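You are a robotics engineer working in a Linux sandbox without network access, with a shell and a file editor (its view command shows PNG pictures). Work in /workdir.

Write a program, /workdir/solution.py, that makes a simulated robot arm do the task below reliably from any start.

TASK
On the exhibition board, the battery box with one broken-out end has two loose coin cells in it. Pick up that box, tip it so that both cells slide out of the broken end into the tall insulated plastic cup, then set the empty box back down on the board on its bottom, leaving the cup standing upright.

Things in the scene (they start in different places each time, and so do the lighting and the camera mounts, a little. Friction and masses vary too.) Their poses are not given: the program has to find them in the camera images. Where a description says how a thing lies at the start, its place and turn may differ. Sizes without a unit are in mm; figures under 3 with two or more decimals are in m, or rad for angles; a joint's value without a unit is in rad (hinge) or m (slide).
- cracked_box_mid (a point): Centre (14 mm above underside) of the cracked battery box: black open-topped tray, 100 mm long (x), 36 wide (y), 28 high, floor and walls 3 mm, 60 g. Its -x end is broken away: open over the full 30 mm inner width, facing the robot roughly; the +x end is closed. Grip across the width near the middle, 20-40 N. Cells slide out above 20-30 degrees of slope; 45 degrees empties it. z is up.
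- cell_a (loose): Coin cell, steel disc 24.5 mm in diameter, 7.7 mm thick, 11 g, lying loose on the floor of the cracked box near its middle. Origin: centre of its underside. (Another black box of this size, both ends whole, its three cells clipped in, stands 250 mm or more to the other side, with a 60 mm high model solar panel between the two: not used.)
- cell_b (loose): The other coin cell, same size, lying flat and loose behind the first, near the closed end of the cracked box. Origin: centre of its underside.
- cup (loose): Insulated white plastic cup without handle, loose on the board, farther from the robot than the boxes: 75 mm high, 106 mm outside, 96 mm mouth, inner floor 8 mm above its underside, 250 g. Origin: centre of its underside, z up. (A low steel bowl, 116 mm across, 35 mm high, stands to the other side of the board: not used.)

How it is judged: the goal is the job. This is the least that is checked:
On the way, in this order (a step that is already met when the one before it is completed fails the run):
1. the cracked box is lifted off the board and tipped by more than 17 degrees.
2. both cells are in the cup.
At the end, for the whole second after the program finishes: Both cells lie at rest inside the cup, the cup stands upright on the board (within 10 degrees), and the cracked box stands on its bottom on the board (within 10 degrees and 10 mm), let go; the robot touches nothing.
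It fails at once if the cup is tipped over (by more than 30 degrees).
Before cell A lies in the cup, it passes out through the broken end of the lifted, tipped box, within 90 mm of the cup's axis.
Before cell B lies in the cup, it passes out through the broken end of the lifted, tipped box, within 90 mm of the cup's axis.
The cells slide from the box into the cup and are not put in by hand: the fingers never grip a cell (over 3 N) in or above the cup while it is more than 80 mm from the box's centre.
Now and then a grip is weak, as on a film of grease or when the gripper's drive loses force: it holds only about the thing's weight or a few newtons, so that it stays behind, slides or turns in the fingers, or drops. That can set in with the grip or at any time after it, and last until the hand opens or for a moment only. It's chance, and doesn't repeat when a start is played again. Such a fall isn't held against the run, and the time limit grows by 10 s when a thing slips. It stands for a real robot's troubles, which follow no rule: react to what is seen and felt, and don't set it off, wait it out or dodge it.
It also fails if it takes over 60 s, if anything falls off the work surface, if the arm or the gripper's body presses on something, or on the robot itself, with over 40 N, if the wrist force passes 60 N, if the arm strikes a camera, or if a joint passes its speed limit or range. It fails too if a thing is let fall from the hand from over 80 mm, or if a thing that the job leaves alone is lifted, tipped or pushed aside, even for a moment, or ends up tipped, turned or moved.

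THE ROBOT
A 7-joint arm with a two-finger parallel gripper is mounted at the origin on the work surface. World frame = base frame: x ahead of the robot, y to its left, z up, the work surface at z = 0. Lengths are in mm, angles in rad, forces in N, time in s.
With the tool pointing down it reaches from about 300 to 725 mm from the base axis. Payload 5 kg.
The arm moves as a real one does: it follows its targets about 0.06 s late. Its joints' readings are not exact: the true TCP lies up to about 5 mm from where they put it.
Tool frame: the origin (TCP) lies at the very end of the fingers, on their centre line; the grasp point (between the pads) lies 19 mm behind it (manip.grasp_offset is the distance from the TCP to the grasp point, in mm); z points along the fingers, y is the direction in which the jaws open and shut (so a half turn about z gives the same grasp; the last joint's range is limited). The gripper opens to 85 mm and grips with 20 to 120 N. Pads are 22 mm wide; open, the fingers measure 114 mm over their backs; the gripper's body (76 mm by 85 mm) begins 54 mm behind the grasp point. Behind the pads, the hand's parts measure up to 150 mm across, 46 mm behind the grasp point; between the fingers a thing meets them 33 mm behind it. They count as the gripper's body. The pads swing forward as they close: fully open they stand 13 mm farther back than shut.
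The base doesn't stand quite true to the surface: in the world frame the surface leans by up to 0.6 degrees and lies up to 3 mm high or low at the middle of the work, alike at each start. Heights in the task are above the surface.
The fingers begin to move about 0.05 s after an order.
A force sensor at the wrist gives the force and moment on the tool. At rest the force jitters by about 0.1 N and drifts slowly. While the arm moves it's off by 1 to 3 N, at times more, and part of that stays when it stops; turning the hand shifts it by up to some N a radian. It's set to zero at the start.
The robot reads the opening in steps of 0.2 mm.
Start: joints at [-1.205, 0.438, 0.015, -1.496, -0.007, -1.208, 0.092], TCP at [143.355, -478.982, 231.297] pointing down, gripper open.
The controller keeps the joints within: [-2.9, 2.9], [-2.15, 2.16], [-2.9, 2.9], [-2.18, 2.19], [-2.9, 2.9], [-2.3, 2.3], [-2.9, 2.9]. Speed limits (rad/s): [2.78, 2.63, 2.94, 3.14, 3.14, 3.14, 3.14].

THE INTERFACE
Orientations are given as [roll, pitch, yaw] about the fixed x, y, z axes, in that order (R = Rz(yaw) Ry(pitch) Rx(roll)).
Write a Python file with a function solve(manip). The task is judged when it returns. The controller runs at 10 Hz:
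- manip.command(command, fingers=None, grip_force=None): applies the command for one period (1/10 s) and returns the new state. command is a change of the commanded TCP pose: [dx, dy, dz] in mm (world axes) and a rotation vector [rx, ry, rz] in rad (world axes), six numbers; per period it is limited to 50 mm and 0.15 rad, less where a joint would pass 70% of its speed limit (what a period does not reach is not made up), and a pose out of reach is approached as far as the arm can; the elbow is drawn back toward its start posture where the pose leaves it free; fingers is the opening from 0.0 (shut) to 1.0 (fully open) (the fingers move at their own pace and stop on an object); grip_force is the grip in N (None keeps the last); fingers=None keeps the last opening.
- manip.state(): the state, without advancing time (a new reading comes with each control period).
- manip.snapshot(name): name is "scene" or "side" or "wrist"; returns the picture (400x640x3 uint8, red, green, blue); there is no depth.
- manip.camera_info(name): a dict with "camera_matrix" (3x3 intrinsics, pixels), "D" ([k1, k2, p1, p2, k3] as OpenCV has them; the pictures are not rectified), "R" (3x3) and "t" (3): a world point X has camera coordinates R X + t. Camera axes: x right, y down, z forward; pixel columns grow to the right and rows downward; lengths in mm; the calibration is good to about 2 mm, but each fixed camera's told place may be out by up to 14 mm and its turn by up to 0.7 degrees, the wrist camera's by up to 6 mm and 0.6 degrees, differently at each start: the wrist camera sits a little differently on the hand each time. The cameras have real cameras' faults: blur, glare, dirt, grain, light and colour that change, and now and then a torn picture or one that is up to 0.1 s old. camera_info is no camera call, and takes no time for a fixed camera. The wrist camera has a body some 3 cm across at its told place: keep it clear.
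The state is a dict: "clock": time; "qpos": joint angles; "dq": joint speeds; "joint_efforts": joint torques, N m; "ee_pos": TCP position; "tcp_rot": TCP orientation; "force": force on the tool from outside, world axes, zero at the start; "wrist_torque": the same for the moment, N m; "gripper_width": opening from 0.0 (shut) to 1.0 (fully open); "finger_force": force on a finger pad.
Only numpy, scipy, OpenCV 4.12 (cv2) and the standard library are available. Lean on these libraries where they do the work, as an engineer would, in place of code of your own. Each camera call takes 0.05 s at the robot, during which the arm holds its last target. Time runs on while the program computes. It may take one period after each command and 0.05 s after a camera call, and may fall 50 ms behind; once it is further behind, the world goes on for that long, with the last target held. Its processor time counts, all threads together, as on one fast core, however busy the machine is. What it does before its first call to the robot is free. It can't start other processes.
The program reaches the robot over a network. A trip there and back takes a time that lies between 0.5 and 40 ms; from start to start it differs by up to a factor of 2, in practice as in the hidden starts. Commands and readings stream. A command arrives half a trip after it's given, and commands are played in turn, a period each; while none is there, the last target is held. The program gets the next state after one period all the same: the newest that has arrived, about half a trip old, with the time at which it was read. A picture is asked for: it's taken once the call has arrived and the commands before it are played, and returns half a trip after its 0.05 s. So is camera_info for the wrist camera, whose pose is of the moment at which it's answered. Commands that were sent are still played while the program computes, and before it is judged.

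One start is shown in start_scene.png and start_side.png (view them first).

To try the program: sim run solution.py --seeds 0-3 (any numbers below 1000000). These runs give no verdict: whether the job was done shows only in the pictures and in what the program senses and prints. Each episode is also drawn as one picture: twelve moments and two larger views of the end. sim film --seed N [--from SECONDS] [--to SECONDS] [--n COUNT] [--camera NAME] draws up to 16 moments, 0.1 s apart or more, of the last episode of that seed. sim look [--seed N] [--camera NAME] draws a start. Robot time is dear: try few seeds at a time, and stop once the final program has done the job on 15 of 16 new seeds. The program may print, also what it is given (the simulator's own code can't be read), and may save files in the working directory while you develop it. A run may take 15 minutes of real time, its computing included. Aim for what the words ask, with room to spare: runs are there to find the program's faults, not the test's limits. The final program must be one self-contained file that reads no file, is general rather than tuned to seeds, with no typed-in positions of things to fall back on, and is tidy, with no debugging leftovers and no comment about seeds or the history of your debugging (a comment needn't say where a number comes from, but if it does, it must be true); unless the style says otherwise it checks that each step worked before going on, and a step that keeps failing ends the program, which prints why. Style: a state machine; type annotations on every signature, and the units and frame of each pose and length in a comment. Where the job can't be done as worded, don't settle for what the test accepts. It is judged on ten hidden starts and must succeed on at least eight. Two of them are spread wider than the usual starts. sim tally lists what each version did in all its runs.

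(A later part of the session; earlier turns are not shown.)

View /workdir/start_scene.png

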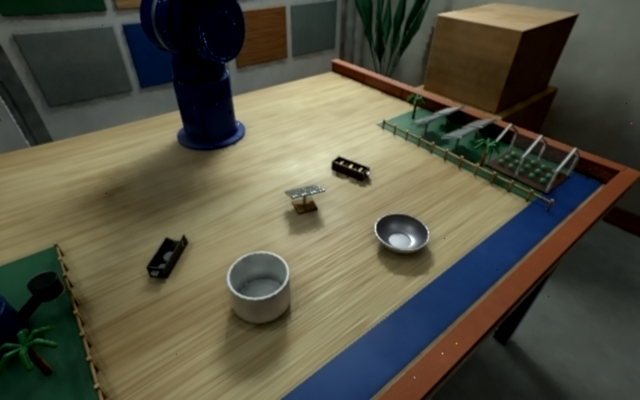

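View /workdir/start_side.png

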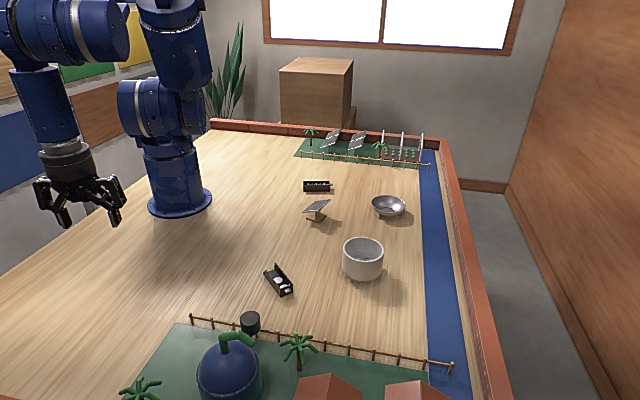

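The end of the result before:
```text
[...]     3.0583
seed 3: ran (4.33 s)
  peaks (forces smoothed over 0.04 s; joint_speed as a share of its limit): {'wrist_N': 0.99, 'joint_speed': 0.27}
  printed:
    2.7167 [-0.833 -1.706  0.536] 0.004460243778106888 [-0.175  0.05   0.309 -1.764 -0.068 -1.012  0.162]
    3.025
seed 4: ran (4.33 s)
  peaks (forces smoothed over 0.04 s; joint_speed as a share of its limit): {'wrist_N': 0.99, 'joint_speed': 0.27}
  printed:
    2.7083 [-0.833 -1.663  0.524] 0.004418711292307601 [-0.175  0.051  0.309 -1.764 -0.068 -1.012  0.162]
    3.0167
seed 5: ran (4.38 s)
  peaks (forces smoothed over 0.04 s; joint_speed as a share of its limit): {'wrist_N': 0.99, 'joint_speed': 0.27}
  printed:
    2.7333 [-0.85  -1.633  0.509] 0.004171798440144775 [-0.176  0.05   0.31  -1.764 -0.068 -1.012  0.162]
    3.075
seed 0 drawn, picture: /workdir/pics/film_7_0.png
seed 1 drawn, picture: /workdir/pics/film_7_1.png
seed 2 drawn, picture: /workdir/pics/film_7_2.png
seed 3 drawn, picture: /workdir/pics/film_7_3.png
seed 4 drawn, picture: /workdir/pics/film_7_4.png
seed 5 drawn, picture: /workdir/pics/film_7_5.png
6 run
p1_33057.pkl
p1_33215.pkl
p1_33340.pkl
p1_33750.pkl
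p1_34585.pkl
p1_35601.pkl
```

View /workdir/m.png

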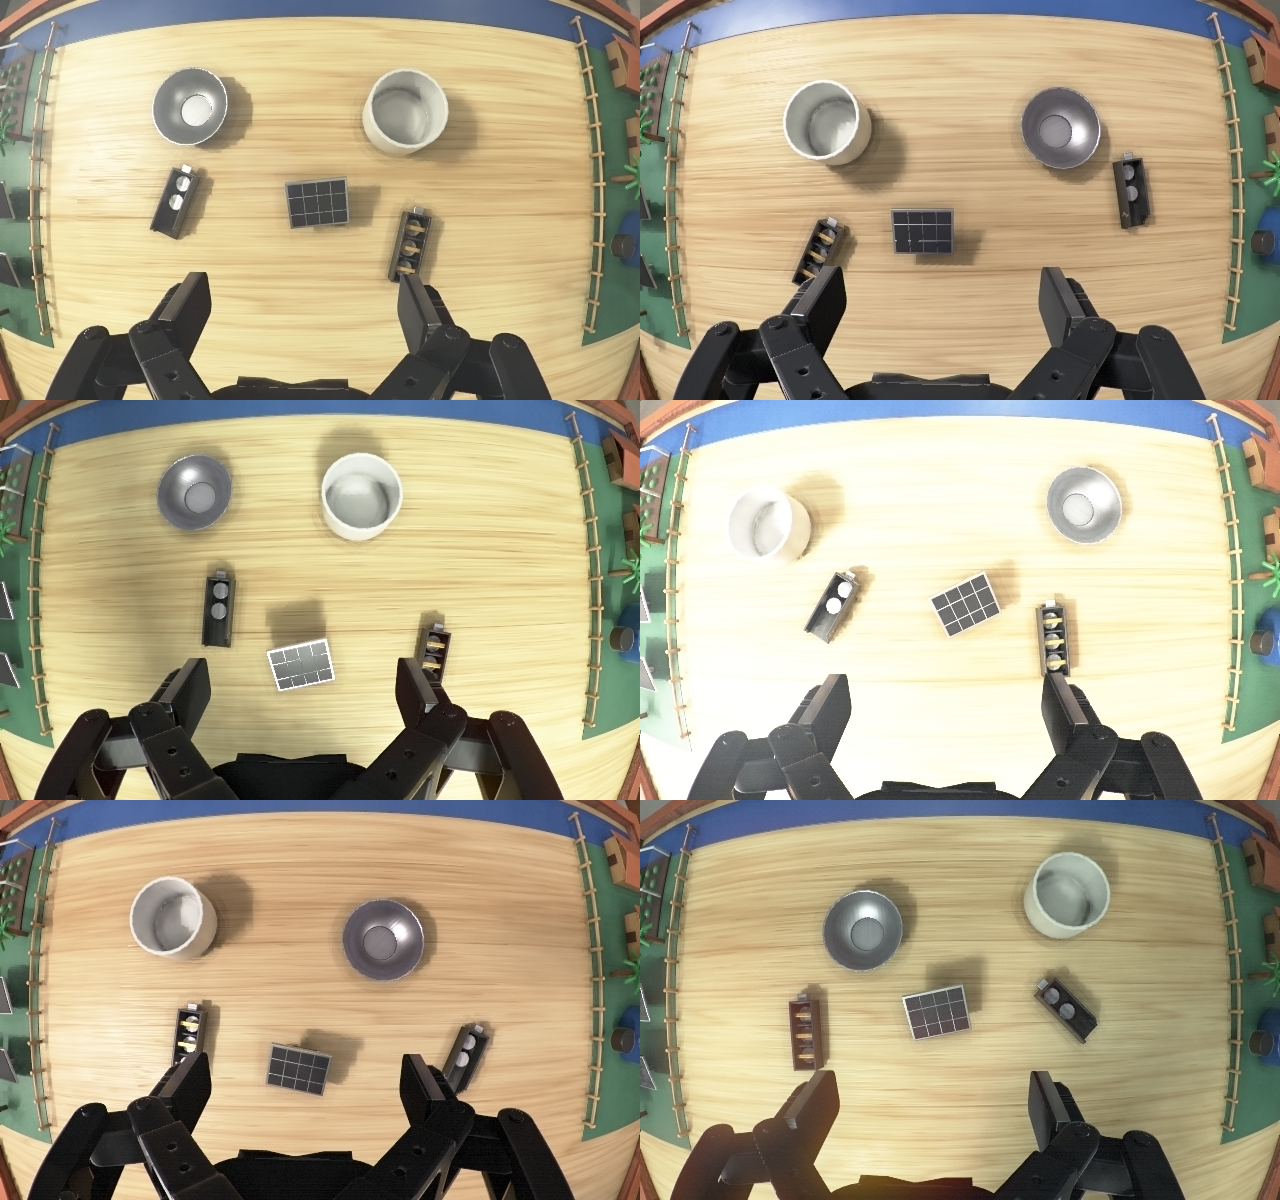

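```bash
cd /workdir; cat > an1.py <<'E'
import cv2,numpy as np,pickle,glob
from scipy.spatial.transform import Rotation as Rot
from scipy.optimize import least_squares
np.set_printoptions(precision=3,suppress=True,linewidth=150)
def ortho(p,z):
    _,im,c,_=p
    X,Y=np.meshgrid(np.arange(820,300,-1.5),np.arange(450,-450,-1.5),indexing='ij')
    P=np.stack([X,Y,0*X+z],-1).reshape(-1,3)
    uv=cv2.projectPoints(P,cv2.Rodrigues(c['R'])[0],c['t'],c['camera_matrix'],c['D'])[0].reshape(*X.shape,2).astype('f')
    return cv2.remap(im,uv,None,cv2.INTER_LINEAR)[...,::-1]
rows=[]
for f in sorted(glob.glob('data/p1*')):
    L,P=pickle.load(open(f,'rb'))
    for p in (P[2],P[3]):
        c,s=p[2:]; R=Rot.from_euler('xyz',s['tcp_rot']).as_matrix()
        print(f,R.T@(-c['R'].T@c['t']-s['ee_pos']),Rot.from_matrix(R.T@c['R'].T).as_euler('xyz',degrees=True),c['camera_matrix'][0],c['D'][:2])
    rows.append(np.hstack([ortho(P[i],75) for i in (3,0,1)]))
cv2.imwrite('m.png',np.vstack(rows))
def fk(q,l,sg):
    R=np.eye(3);p=np.zeros(3)
    for i in range(7):
        R=R@Rot.from_euler('z' if i%2==0 else 'y',sg[i]*q[i]).as_matrix()
        if i%2==0:p=p+R[:,2]*l[i//2]
    return p,R
import itertools
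res=[]
for sg in itertools.product([1,-1],repeat=6):
    sg=sg+(1,)
    r=least_squares(lambda l:np.concatenate([fk(s['qpos'],l,sg)[0]-s['ee_pos'] for s in L[::4]]),[300]*4)
    res.append((r.cost,sg,r.x))
res.sort(key=lambda a:a[0]);print(res[:3])
for s in L[::8]: print(Rot.from_matrix(fk(s['qpos'],res[0][2],res[0][1])[1].T@Rot.from_euler('xyz',s['tcp_rot']).as_matrix()).as_rotvec(), s['force'],s['wrist_torque'])
for s in L[-6:]:print(s['clock'],s['ee_pos'],s['tcp_rot'])
E
python3 an1.py
```

View /workdir/m.png

```text
data/p1_33057.pkl [  81.441    9.366 -141.952] [-18.499  -0.063  89.989] [343.91   0.   319.5 ] [-0.194  0.02 ]
data/p1_33057.pkl [  81.437    9.304 -141.92 ] [-18.503  -0.064  89.982] [343.91   0.   319.5 ] [-0.194  0.02 ]
data/p1_33215.pkl [  81.448    9.376 -141.959] [-18.497  -0.062  89.988] [343.91   0.   319.5 ] [-0.194  0.02 ]
data/p1_33215.pkl [  81.449    9.37  -141.958] [-18.498  -0.061  89.989] [343.91   0.   319.5 ] [-0.194  0.02 ]
data/p1_33340.pkl [  81.433    9.346 -141.957] [-18.5    -0.062  89.987] [343.91   0.   319.5 ] [-0.194  0.02 ]
data/p1_33340.pkl [  81.429    9.356 -141.926] [-18.503  -0.062  89.986] [343.91   0.   319.5 ] [-0.194  0.02 ]
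data/p1_33750.pkl [  81.43     9.349 -141.908] [-18.506  -0.063  89.985] [343.91   0.   319.5 ] [-0.194  0.02 ]
data/p1_33750.pkl [  81.434    9.333 -141.925] [-18.504  -0.064  89.983] [343.91   0.   319.5 ] [-0.194  0.02 ]
data/p1_34585.pkl [  81.449    9.329 -141.955] [-18.499  -0.061  89.982] [343.91   0.   319.5 ] [-0.194  0.02 ]
data/p1_34585.pkl [  81.41     9.394 -141.952] [-18.502  -0.059  89.987] [343.91   0.   319.5 ] [-0.194  0.02 ]
data/p1_35601.pkl [  81.433    9.353 -141.939] [-18.501  -0.062  89.985] [343.91   0.   319.5 ] [-0.194  0.02 ]
data/p1_35601.pkl [  81.458    9.346 -141.957] [-18.498  -0.062  89.985] [343.91   0.   319.5 ] [-0.194  0.02 ]
[(np.float64(7138.984131356275), (1, 1, 1, -1, 1, -1, 1), array([443.785, 448.792, 328.949, 506.764])), (np.float64(9188.672795733182), (1, 1, 1, -1, 1, 1, 1), array([ 699.555,  105.864,  771.427, -402.336])), (np.float64(10690.183049992895), (1, 1, 1, -1, -1, -1, 1), array([348.821, 273.939, 406.856, 210.207]))]
[0.    0.    3.141] [0.162 0.017 0.035] [ 0.006 -0.009  0.   ]
[-0.     0.     3.141] [-2.036 -0.949 -2.773] [0.015 0.058 0.008]
[-0.     0.     3.141] [0.648 2.783 0.181] [0.034 0.146 0.036]
[0.    0.    3.141] [-0.189  2.123  1.038] [-0.015  0.2    0.041]
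2.2583 [480.543 -18.947 327.244] [-3.133 -0.309 -0.053]
2.3583 [489.603  -7.711 329.599] [-3.138 -0.316 -0.021]
2.4583 [496.874   1.537 330.964] [-3.141 -0.321  0.002]
2.5583 [499.5     4.249 330.543] [-3.141 -0.321  0.009]
2.6583 [499.165   0.674 330.112] [-3.141 -0.32   0.001]
2.7583 [499.104  -1.644 330.455] [-3.141 -0.321 -0.004]
```

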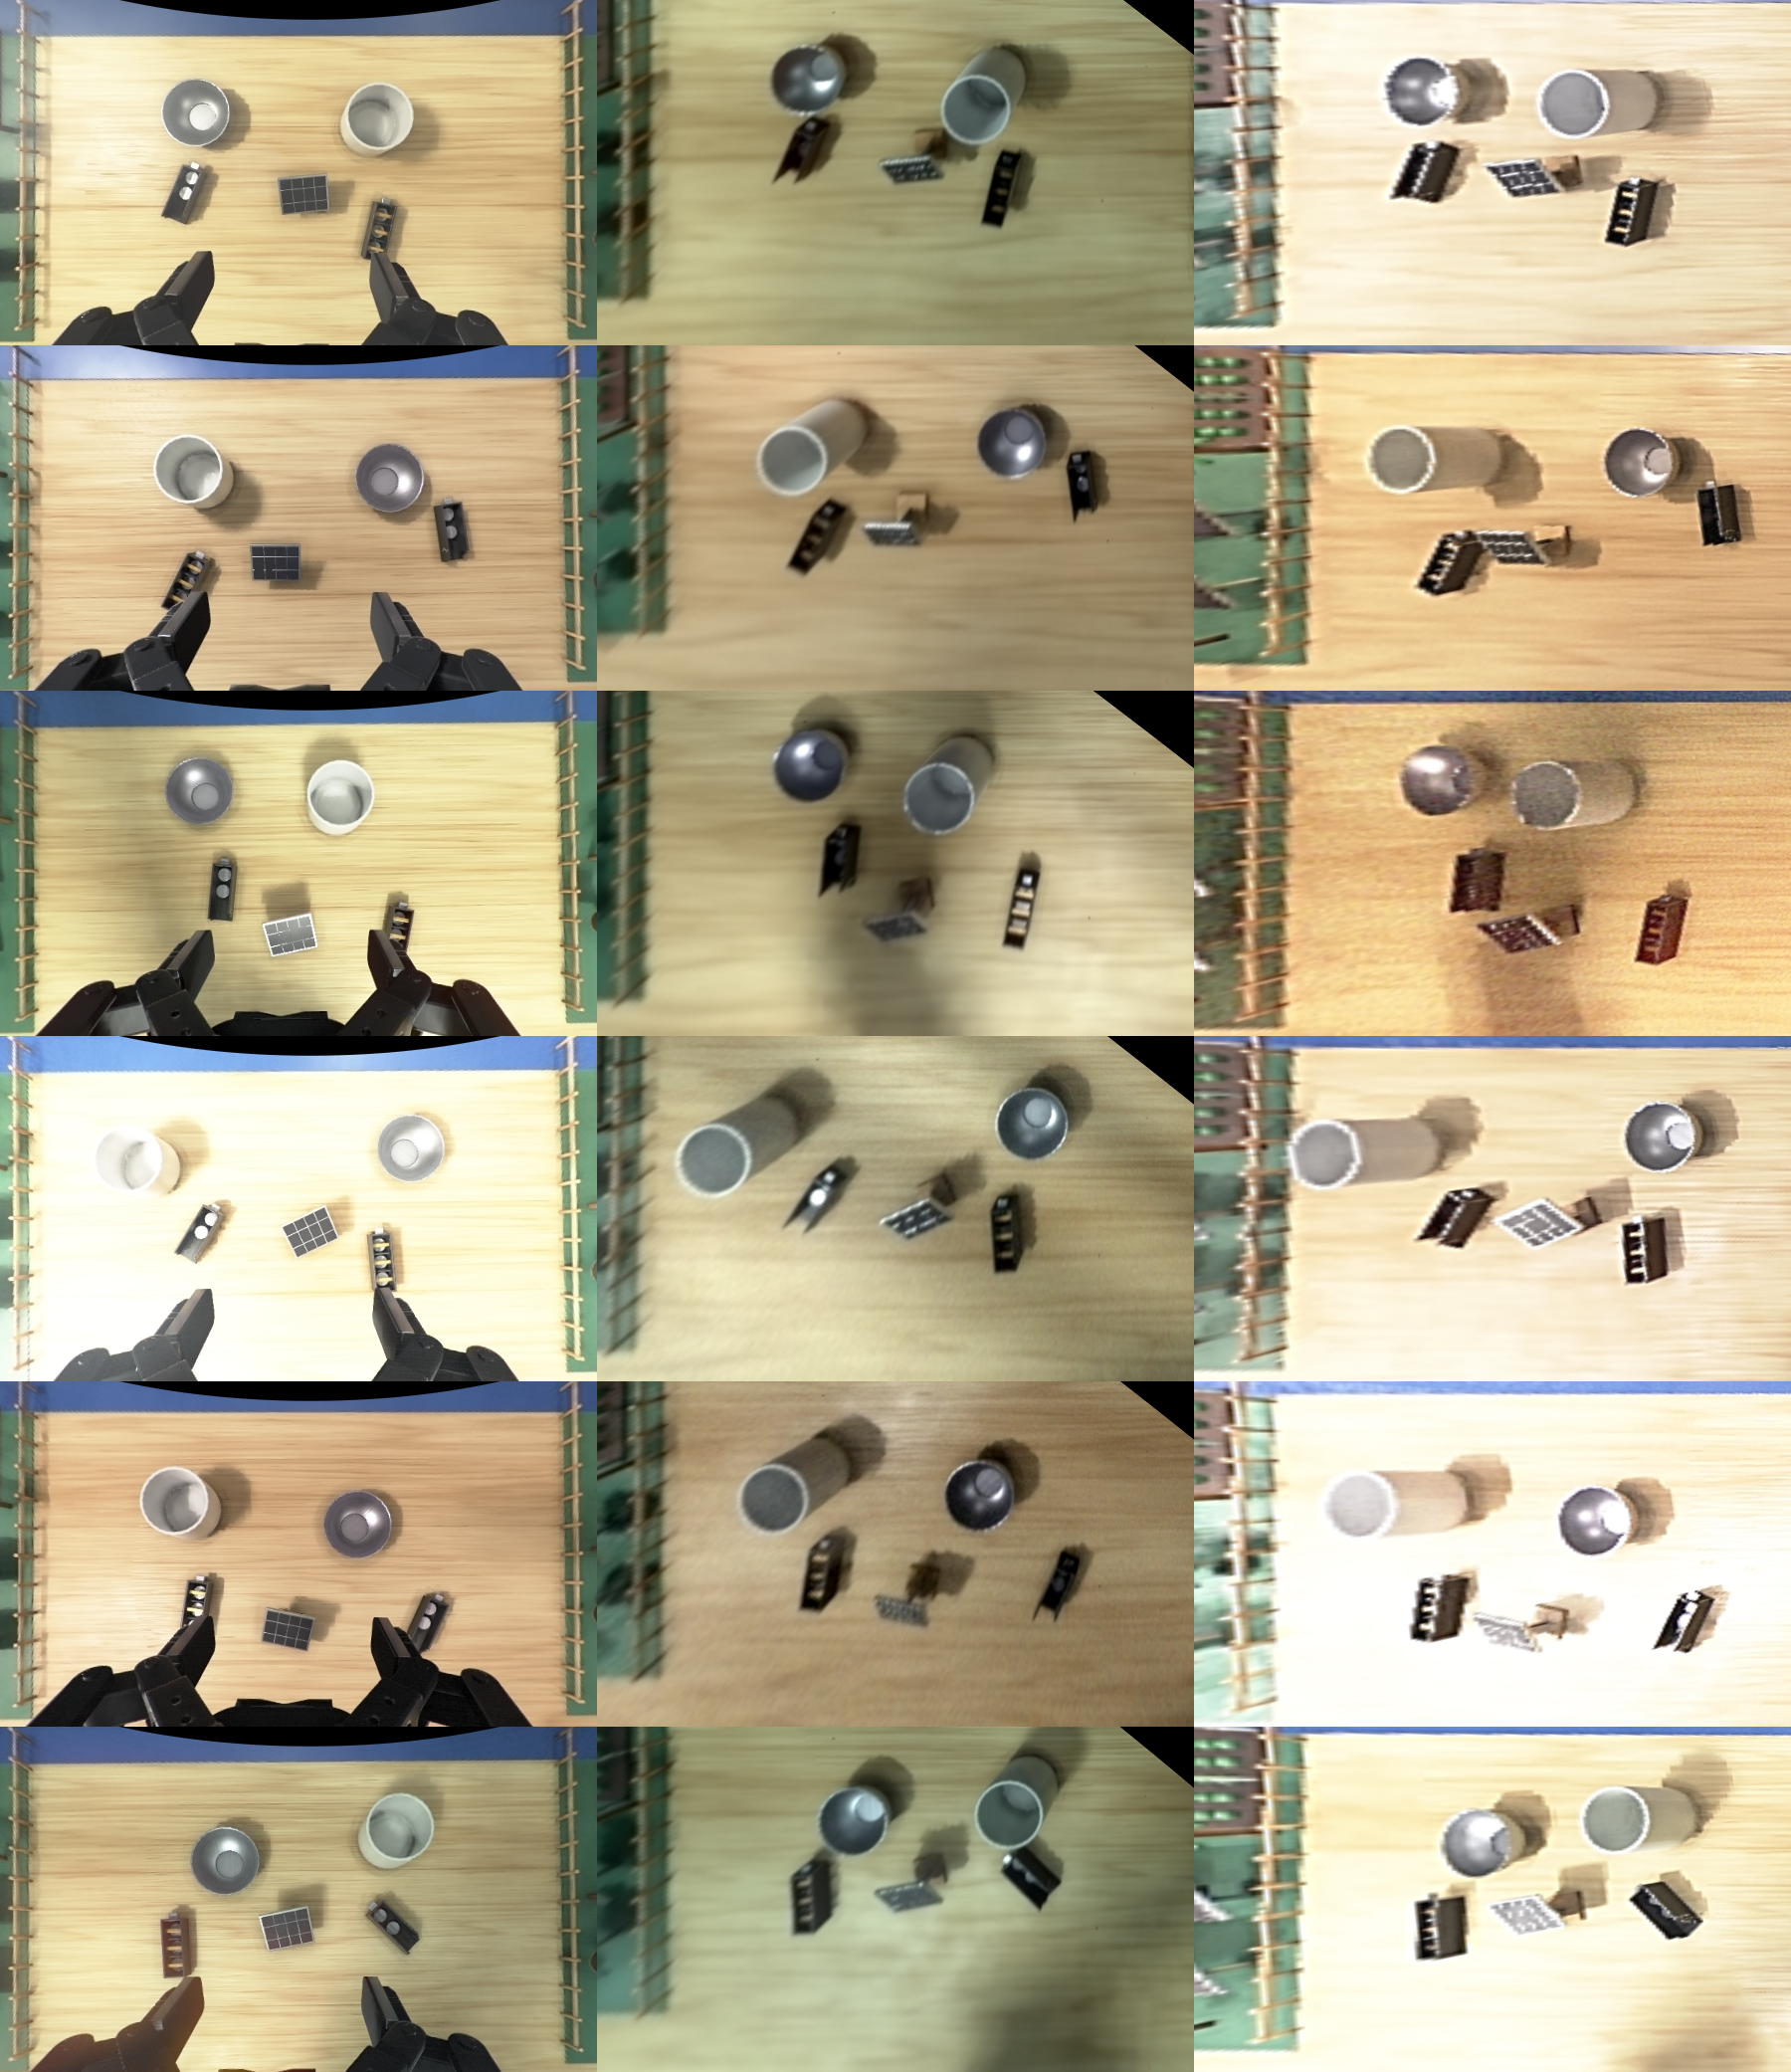

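```bash
cd /workdir; cat > probe2.py <<'E'
import numpy as np, pickle, cv2
from scipy.spatial.transform import Rotation as Rot
from scipy import ndimage as ndi
LOG=[];PICS=[]
def pose(m):
    s=m.state(); return np.array(s['ee_pos']),Rot.from_euler('xyz',s['tcp_rot'])
def wait(m,n,**k):
    for _ in range(n): LOG.append(m.command(np.zeros(6),**k))
def move(m,p,R,v=350,w=1.0):
    p0,R0=pose(m); d=np.array(p)-p0; r=(R*R0.inv()).as_rotvec()
    n=int(max(6,np.ceil(18.7*max(np.linalg.norm(d)/v,np.linalg.norm(r)/w))))
    u=np.linspace(0,1,n+1); s=np.diff(u**3*(10-15*u+6*u*u))
    for k in s: LOG.append(m.command(np.r_[d,r]*k))
    wait(m,3)
    p1,R1=pose(m); s=m.state(); print(s['clock'],p1-p,round((R*R1.inv()).magnitude(),4),s['qpos'],s['force'],s['gripper_width']*85,s['finger_force'])
def snap(m,n='wrist'):
    PICS.append((n,m.snapshot(n),m.camera_info(n),m.state())); return PICS[-1]
def down(yaw,tilt=0): return Rot.from_euler('xyz',[np.pi,-tilt,yaw])
X,Y=np.meshgrid(np.arange(360,790,2.),np.arange(-380,380,2.),indexing='ij')
def ortho(p,z):
    _,im,c,_=p
    P=np.stack([X,Y,0*X+z],-1)@c['R'].T+c['t']; x=P[...,:2]/P[...,2:]; r=(x*x).sum(-1,keepdims=True)
    K=c['camera_matrix'];uv=x*(1+c['D'][0]*r+c['D'][1]*r*r)*[K[0,0],K[1,1]]+K[:2,2]
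    return cv2.remap(im,uv.astype('f'),None,cv2.INTER_LINEAR)
def ring(o):
    g=cv2.GaussianBlur(np.log(o[...,2].astype('f')+20),(0,0),.8);gx=cv2.Sobel(g,-1,1,0)/8;gy=cv2.Sobel(g,-1,0,1)/8
    n=gx*gx+gy*gy+.02**2
    a,b=np.mgrid[-30:31,-30:31];r=np.hypot(a,b)*2;k=((r>46)&(r<55)).astype('f');k/=k.sum();t=np.arctan2(a,b)
    return cv2.filter2D((gx*gx-gy*gy)/n,-1,k*np.cos(2*t))+cv2.filter2D(2*gx*gy/n,-1,k*np.sin(2*t))
def solve(m):
  try: run(m)
  finally: pickle.dump((LOG,PICS),open(f'data/p2_{int(abs(PICS[0][2]["t"][0])*100)}.pkl','wb'))
def run(m):
    np.set_printoptions(precision=2,suppress=True)
    a=snap(m,'scene');b=snap(m,'side')
    move(m,[440,0,330],down(0,.40),v=500,w=1.3)
    w=snap(m)
    S=ring(ortho(w,75))+sum(ndi.maximum_filter(ring(ortho(p,75)),21) for p in (a,b))
    i=np.unravel_index(S.argmax(),S.shape);cup=np.array([X[i],Y[i],0]);print('cup',cup,S.max())
    o=ortho(w,18);g=o[...,1];dark=(g<.55*cv2.medianBlur(g,81)).astype('u1')
    C=[]
    for c in cv2.findContours(dark,0,1)[0]:
        (u,v),(l,s),an=cv2.minAreaRect(c)
        if l<s:l,s,an=s,l,an+90
        if 45<l<62 and 15<s<30:
            k=np.zeros_like(dark);cv2.fillConvexPoly(k,cv2.boxPoints(((u,v),(38,10),an)).astype('i'),1)
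            px=o[k>0].astype('f');y=(px[:,0]+px[:,1])/2-px[:,2]
            C.append((np.percentile(y,93)-np.percentile(y,30),360+2*v,-380+2*u,np.radians((90-an+90)%180-90)))
    print(C);_,x,y,h=min(C)
    ax=np.array([np.cos(h),np.sin(h),0]);c=np.array([x,y,0])
    move(m,c-30*ax+[0,0,100],down(h,.2));snap(m)
    move(m,c+[0,0,50],down(h));snap(m)
    move(m,c+[0,0,9],down(h),v=100);snap(m)
    wait(m,10,fingers=0,grip_force=35);snap(m)
    move(m,c+[0,0,30],down(h),v=100);snap(m)
    move(m,c+[0,0,110],down(h),v=200);snap(m)
    az=np.arctan2(cup[1],cup[0]);hp=az-np.sign(az)*1.3;ap=np.array([np.cos(hp),np.sin(hp),0])
    lip=np.array([-50,0,9])
    for t,z in ((0,100),(15,88),(25,80),(35,72),(47,70),(0,100)):
        R=down(hp,np.radians(t));move(m,cup+12*ap+[0,0,z]-R.apply(lip),R,v=300,w=.8);snap(m)
    move(m,c+[0,0,110],down(h));snap(m)
    move(m,c+[0,0,14],down(h),v=200)
    for k in range(12):
        s=m.command([0,0,-1,0,0,0]);LOG.append(s);print(s['ee_pos'][2],s['force'])
        if s['force'][2]>8:break
    wait(m,2);print(m.state()['force'])
    wait(m,6,fingers=1)
    move(m,c+[0,0,110],down(h));snap(m)
    move(m,cup*.9+[0,0,150],down(az,.32));snap(m)
E
sim run probe2.py --seeds 0-1; cat > show.py <<'E'
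import cv2,numpy as np,pickle,sys
P=pickle.load(open(sys.argv[1],'rb'))[1]
ims=[cv2.putText(p[1][...,::-1].copy(),f"{i} t={p[3]['clock']:.1f}",(5,20),0,.7,(0,0,255),2) for i,p in enumerate(P) if (p[0]=='wrist' if len(sys.argv)<4 else str(i) in sys.argv[3:])]
while len(ims)%3:ims.append(ims[0]*0)
cv2.imwrite(sys.argv[2],np.vstack([np.hstack(ims[i:i+3]) for i in range(0,len(ims),3)]))
E
i=0; for f in data/p2*; do python3 show.py $f m$i.png; i=1; done
```

View /workdir/m0.png

View /workdir/m1.png

```text
seed 0: ran (26.52 s, 0.06 s of it while the program computed)
  peaks (forces smoothed over 0.04 s; joint_speed as a share of its limit): {'wrist_N': 50.17, 'joint_speed': 0.57}
  printed:
    2.6333 [-0.53 -0.76  0.34] 0.0013 [-0.17 -0.15  0.29 -1.98 -0.01 -0.9   0.12] [-3.07 -1.54 -1.12] 85.03981264637004 0.0
    cup [634. 256.   0.] 1.9474292
    [(np.float32(17.8), 519.1764831542969, 167.29412841796875, np.float64(-0.5404195007803211)), (np.float32(57.5), 471.95921325683594, -144.64100646972656, np.float64(0.11315105681474164))]
    4.675 [ 1.72 -0.22  2.15] 0.0052 [ 0.39  0.53  0.22 -1.86 -0.45 -0.72  1.45] [-2.17 -0.65 -0.64] 85.03981264637004 0.0
    5.6667 [-3.27  0.7  -3.52] 0.0093 [ 0.21  0.7   0.28 -1.65 -0.24 -0.83  1.12] [-1.81 -0.26  0.43] 85.03981264637004 0.0
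    6.8583 [ 1.25 -0.12  1.59] 0.0037 [ 0.27  0.78  0.18 -1.63 -0.18 -0.74  1.08] [-2.28 -0.39  0.17] 85.03981264637004 0.0
    8.9333 [0.27 0.18 1.79] 0.0015 [ 0.32  0.76  0.1  -1.59 -0.1  -0.79  1.01] [-2.71 -0.31 -1.08] 34.97142857142857 34.97942626476288
    10.125 [-1.53 -0.66 -1.82] 0.0042 [ 0.33  0.65  0.09 -1.53 -0.07 -0.97  0.98] [-2.15 -0.1  -1.36] 34.97142857142857 35.001516938209534
    11.5167 [-0.42 -0.02 -2.35] 0.0029 [ 0.29  1.01  0.2  -0.79 -0.17 -1.36  1.35] [-1.31 -0.02 -1.39] 34.97142857142857 34.999181628227234
    12.6 [ 0.19 -0.14  2.01] 0.0019 [ 0.48  0.97  0.04 -0.97 -0.31 -1.18  1.53] [-0.73  0.41 -1.44] 34.97142857142857 35.00254690647125
    13.5917 [-0.37  0.78 -0.95] 0.0018 [ 0.62  1.   -0.07 -1.05 -0.42 -1.1   1.69] [-0.79 -0.24 -2.26] 34.97142857142857 35.84569573402405
    14.5833 [-1.2   1.63 -2.71] 0.0045 [ 0.74  1.06 -0.18 -1.09 -0.53 -1.07  1.85] [-0.53 -0.37 -2.69] 34.97142857142857 35.853500962257385
    15.575 [0.86 0.65 2.45] 0.0044 [ 0.88  1.15 -0.28 -1.1  -0.64 -1.09  2.02] [-0.59 -1.24 -2.48] 34.97142857142857 35.86577117443085
    17.9583 [-1.28  0.84 -1.08] 0.0031 [ 0.27  1.    0.26 -0.81 -0.22 -1.35  1.37] [-1.25  0.32 -0.69] 34.97142857142857 35.83617925643921
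    19.25 [-0.06 -0.19  0.2 ] 0.0023 [ 0.31  0.64  0.13 -1.54 -0.09 -0.97  1.  ] [-2.49 -0.17 -0.7 ] 34.97142857142857 35.83556592464447
    20.6417 [-0.31 -0.82 -0.94] 0.0019 [ 0.34  0.8   0.08 -1.59 -0.08 -0.76  0.99] [-2.01 -0.52 -0.82] 34.97142857142857 35.840826630592346
    13.100736817467793 [-2.36 -0.28 -1.08]
    13.200402460420827 [-2.07 -0.24 -0.52]
    12.520861970087019 [-2.6  -0.81 -0.67]
    10.807339855026125 [-2.7  -0.34 -0.74]
    9.88531734562701 [-27.54  -0.83  63.21]
    [-13.    -0.74  33.49]
    22.8417 [ 0.93 -0.65  0.98] 0.0034 [ 0.36  0.66  0.05 -1.51 -0.04 -0.97  0.96] [-1.82 -0.06 -0.14] 85.03981264637004 0.0
    25.125 [-1.99 -1.43 -1.15] 0.0055 [ 0.39  0.53  0.12 -1.69 -0.16 -0.62  0.21] [-3.82 -2.87 -0.97] 85.03981264637004 0.0
seed 1: stopped at 22.07 s: the force at the wrist passed 60 N (22.07 s, 0.07 s of it while the program computed)
  peaks (forces smoothed over 0.04 s; joint_speed as a share of its limit): {'wrist_N': 60.07, 'joint_speed': 0.36}
  printed:
    2.65 [-0.52 -0.78  0.32] 0.0013 [-0.18 -0.15  0.29 -1.98 -0.01 -0.9   0.12] [0.02 2.72 0.97] 85.03981264637004 0.0
    cup [ 668. -156.    0.] 2.1584678
    [(np.float32(1.5), 616.2644958496094, 156.65972900390625, np.float64(0.4808871977726898)), (np.float32(3.5), 516.5, -160.5, np.float64(0.7853981633974483)), (np.float32(27.949997), 486.1628952026367, 207.57928466796875, np.float64(0.04758309867060926))]
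    4.825 [ 1.29 -0.97  1.88] 0.0049 [ 0.11  0.62  0.27 -1.64 -0.19 -0.71 -0.04] [0.04 3.24 0.14] 85.03981264637004 0.0
    5.8333 [-1.35  1.07 -2.56] 0.0053 [ 0.17  0.88  0.27 -1.26 -0.24 -1.03 -0.01] [0.44 3.22 0.28] 85.03981264637004 0.0
    7.0417 [ 0.09  0.76 -0.2 ] 0.0021 [ 0.2   0.94  0.21 -1.26 -0.21 -0.96 -0.03] [0.45 3.41 0.04] 85.03981264637004 0.0
    9.1583 [ 1.04 -0.53 -5.2 ] 0.0013 [ 0.23  0.93  0.17 -1.23 -0.16 -0.99 -0.06] [1.07 0.52 6.28] 8.408430913348946 28.950658498552002
    10.3667 [-2.32  0.19  2.33] 0.0057 [ 0.23  0.82  0.17 -1.17 -0.14 -1.17 -0.08] [ 0.31  3.11 -1.72] 3.0576112412177987 33.13146049556053
    12.475 [ 1.66 -0.39  3.07] 0.0056 [-0.22  0.98  0.35 -0.83 -0.29 -1.36 -1.03] [-1.24  3.94 -1.61] 3.0576112412177987 33.15345128174158
    13.5833 [-1.86 -1.19 -2.43] 0.0063 [-0.39  0.91  0.37 -1.   -0.05 -1.19 -1.21] [2.08 2.51 6.28] 3.0576112412177987 40.55478087939264
    14.5917 [-0.13 -2.22  0.33] 0.0051 [-0.52  0.89  0.42 -1.07  0.11 -1.11 -1.37] [1.58 1.99 5.57] 3.0576112412177987 39.10682988003373
    15.6 [ 1.68 -0.48  3.99] 0.0084 [-0.65  0.91  0.49 -1.11  0.25 -1.09 -1.53] [ 0.55 -0.17  9.03] 3.0576112412177987 43.31906490788242
    16.6083 [3.53 0.73 0.04] 0.009 [-0.8   0.97  0.58 -1.12  0.4  -1.11 -1.7 ] [ 1.2   5.67 26.08] 3.0576112412177987 73.80053314822362
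    19.025 [-4.47  0.21 -3.2 ] 0.0143 [-0.18  1.01  0.26 -0.8  -0.22 -1.37 -1.06] [-0.91  3.69 -1.54] 3.0576112412177987 32.988978879845945
    20.9333 [-0.41 -0.08  0.27] 0.0027 [ 0.28  0.85  0.07 -1.13 -0.06 -1.16 -0.13] [ 0.1   3.05 -1.98] 3.0576112412177987 32.9828161865953
seed 0 drawn, picture: /workdir/pics/film_9_0.png
seed 1 drawn, picture: /workdir/pics/film_9_1.png
2 run
```

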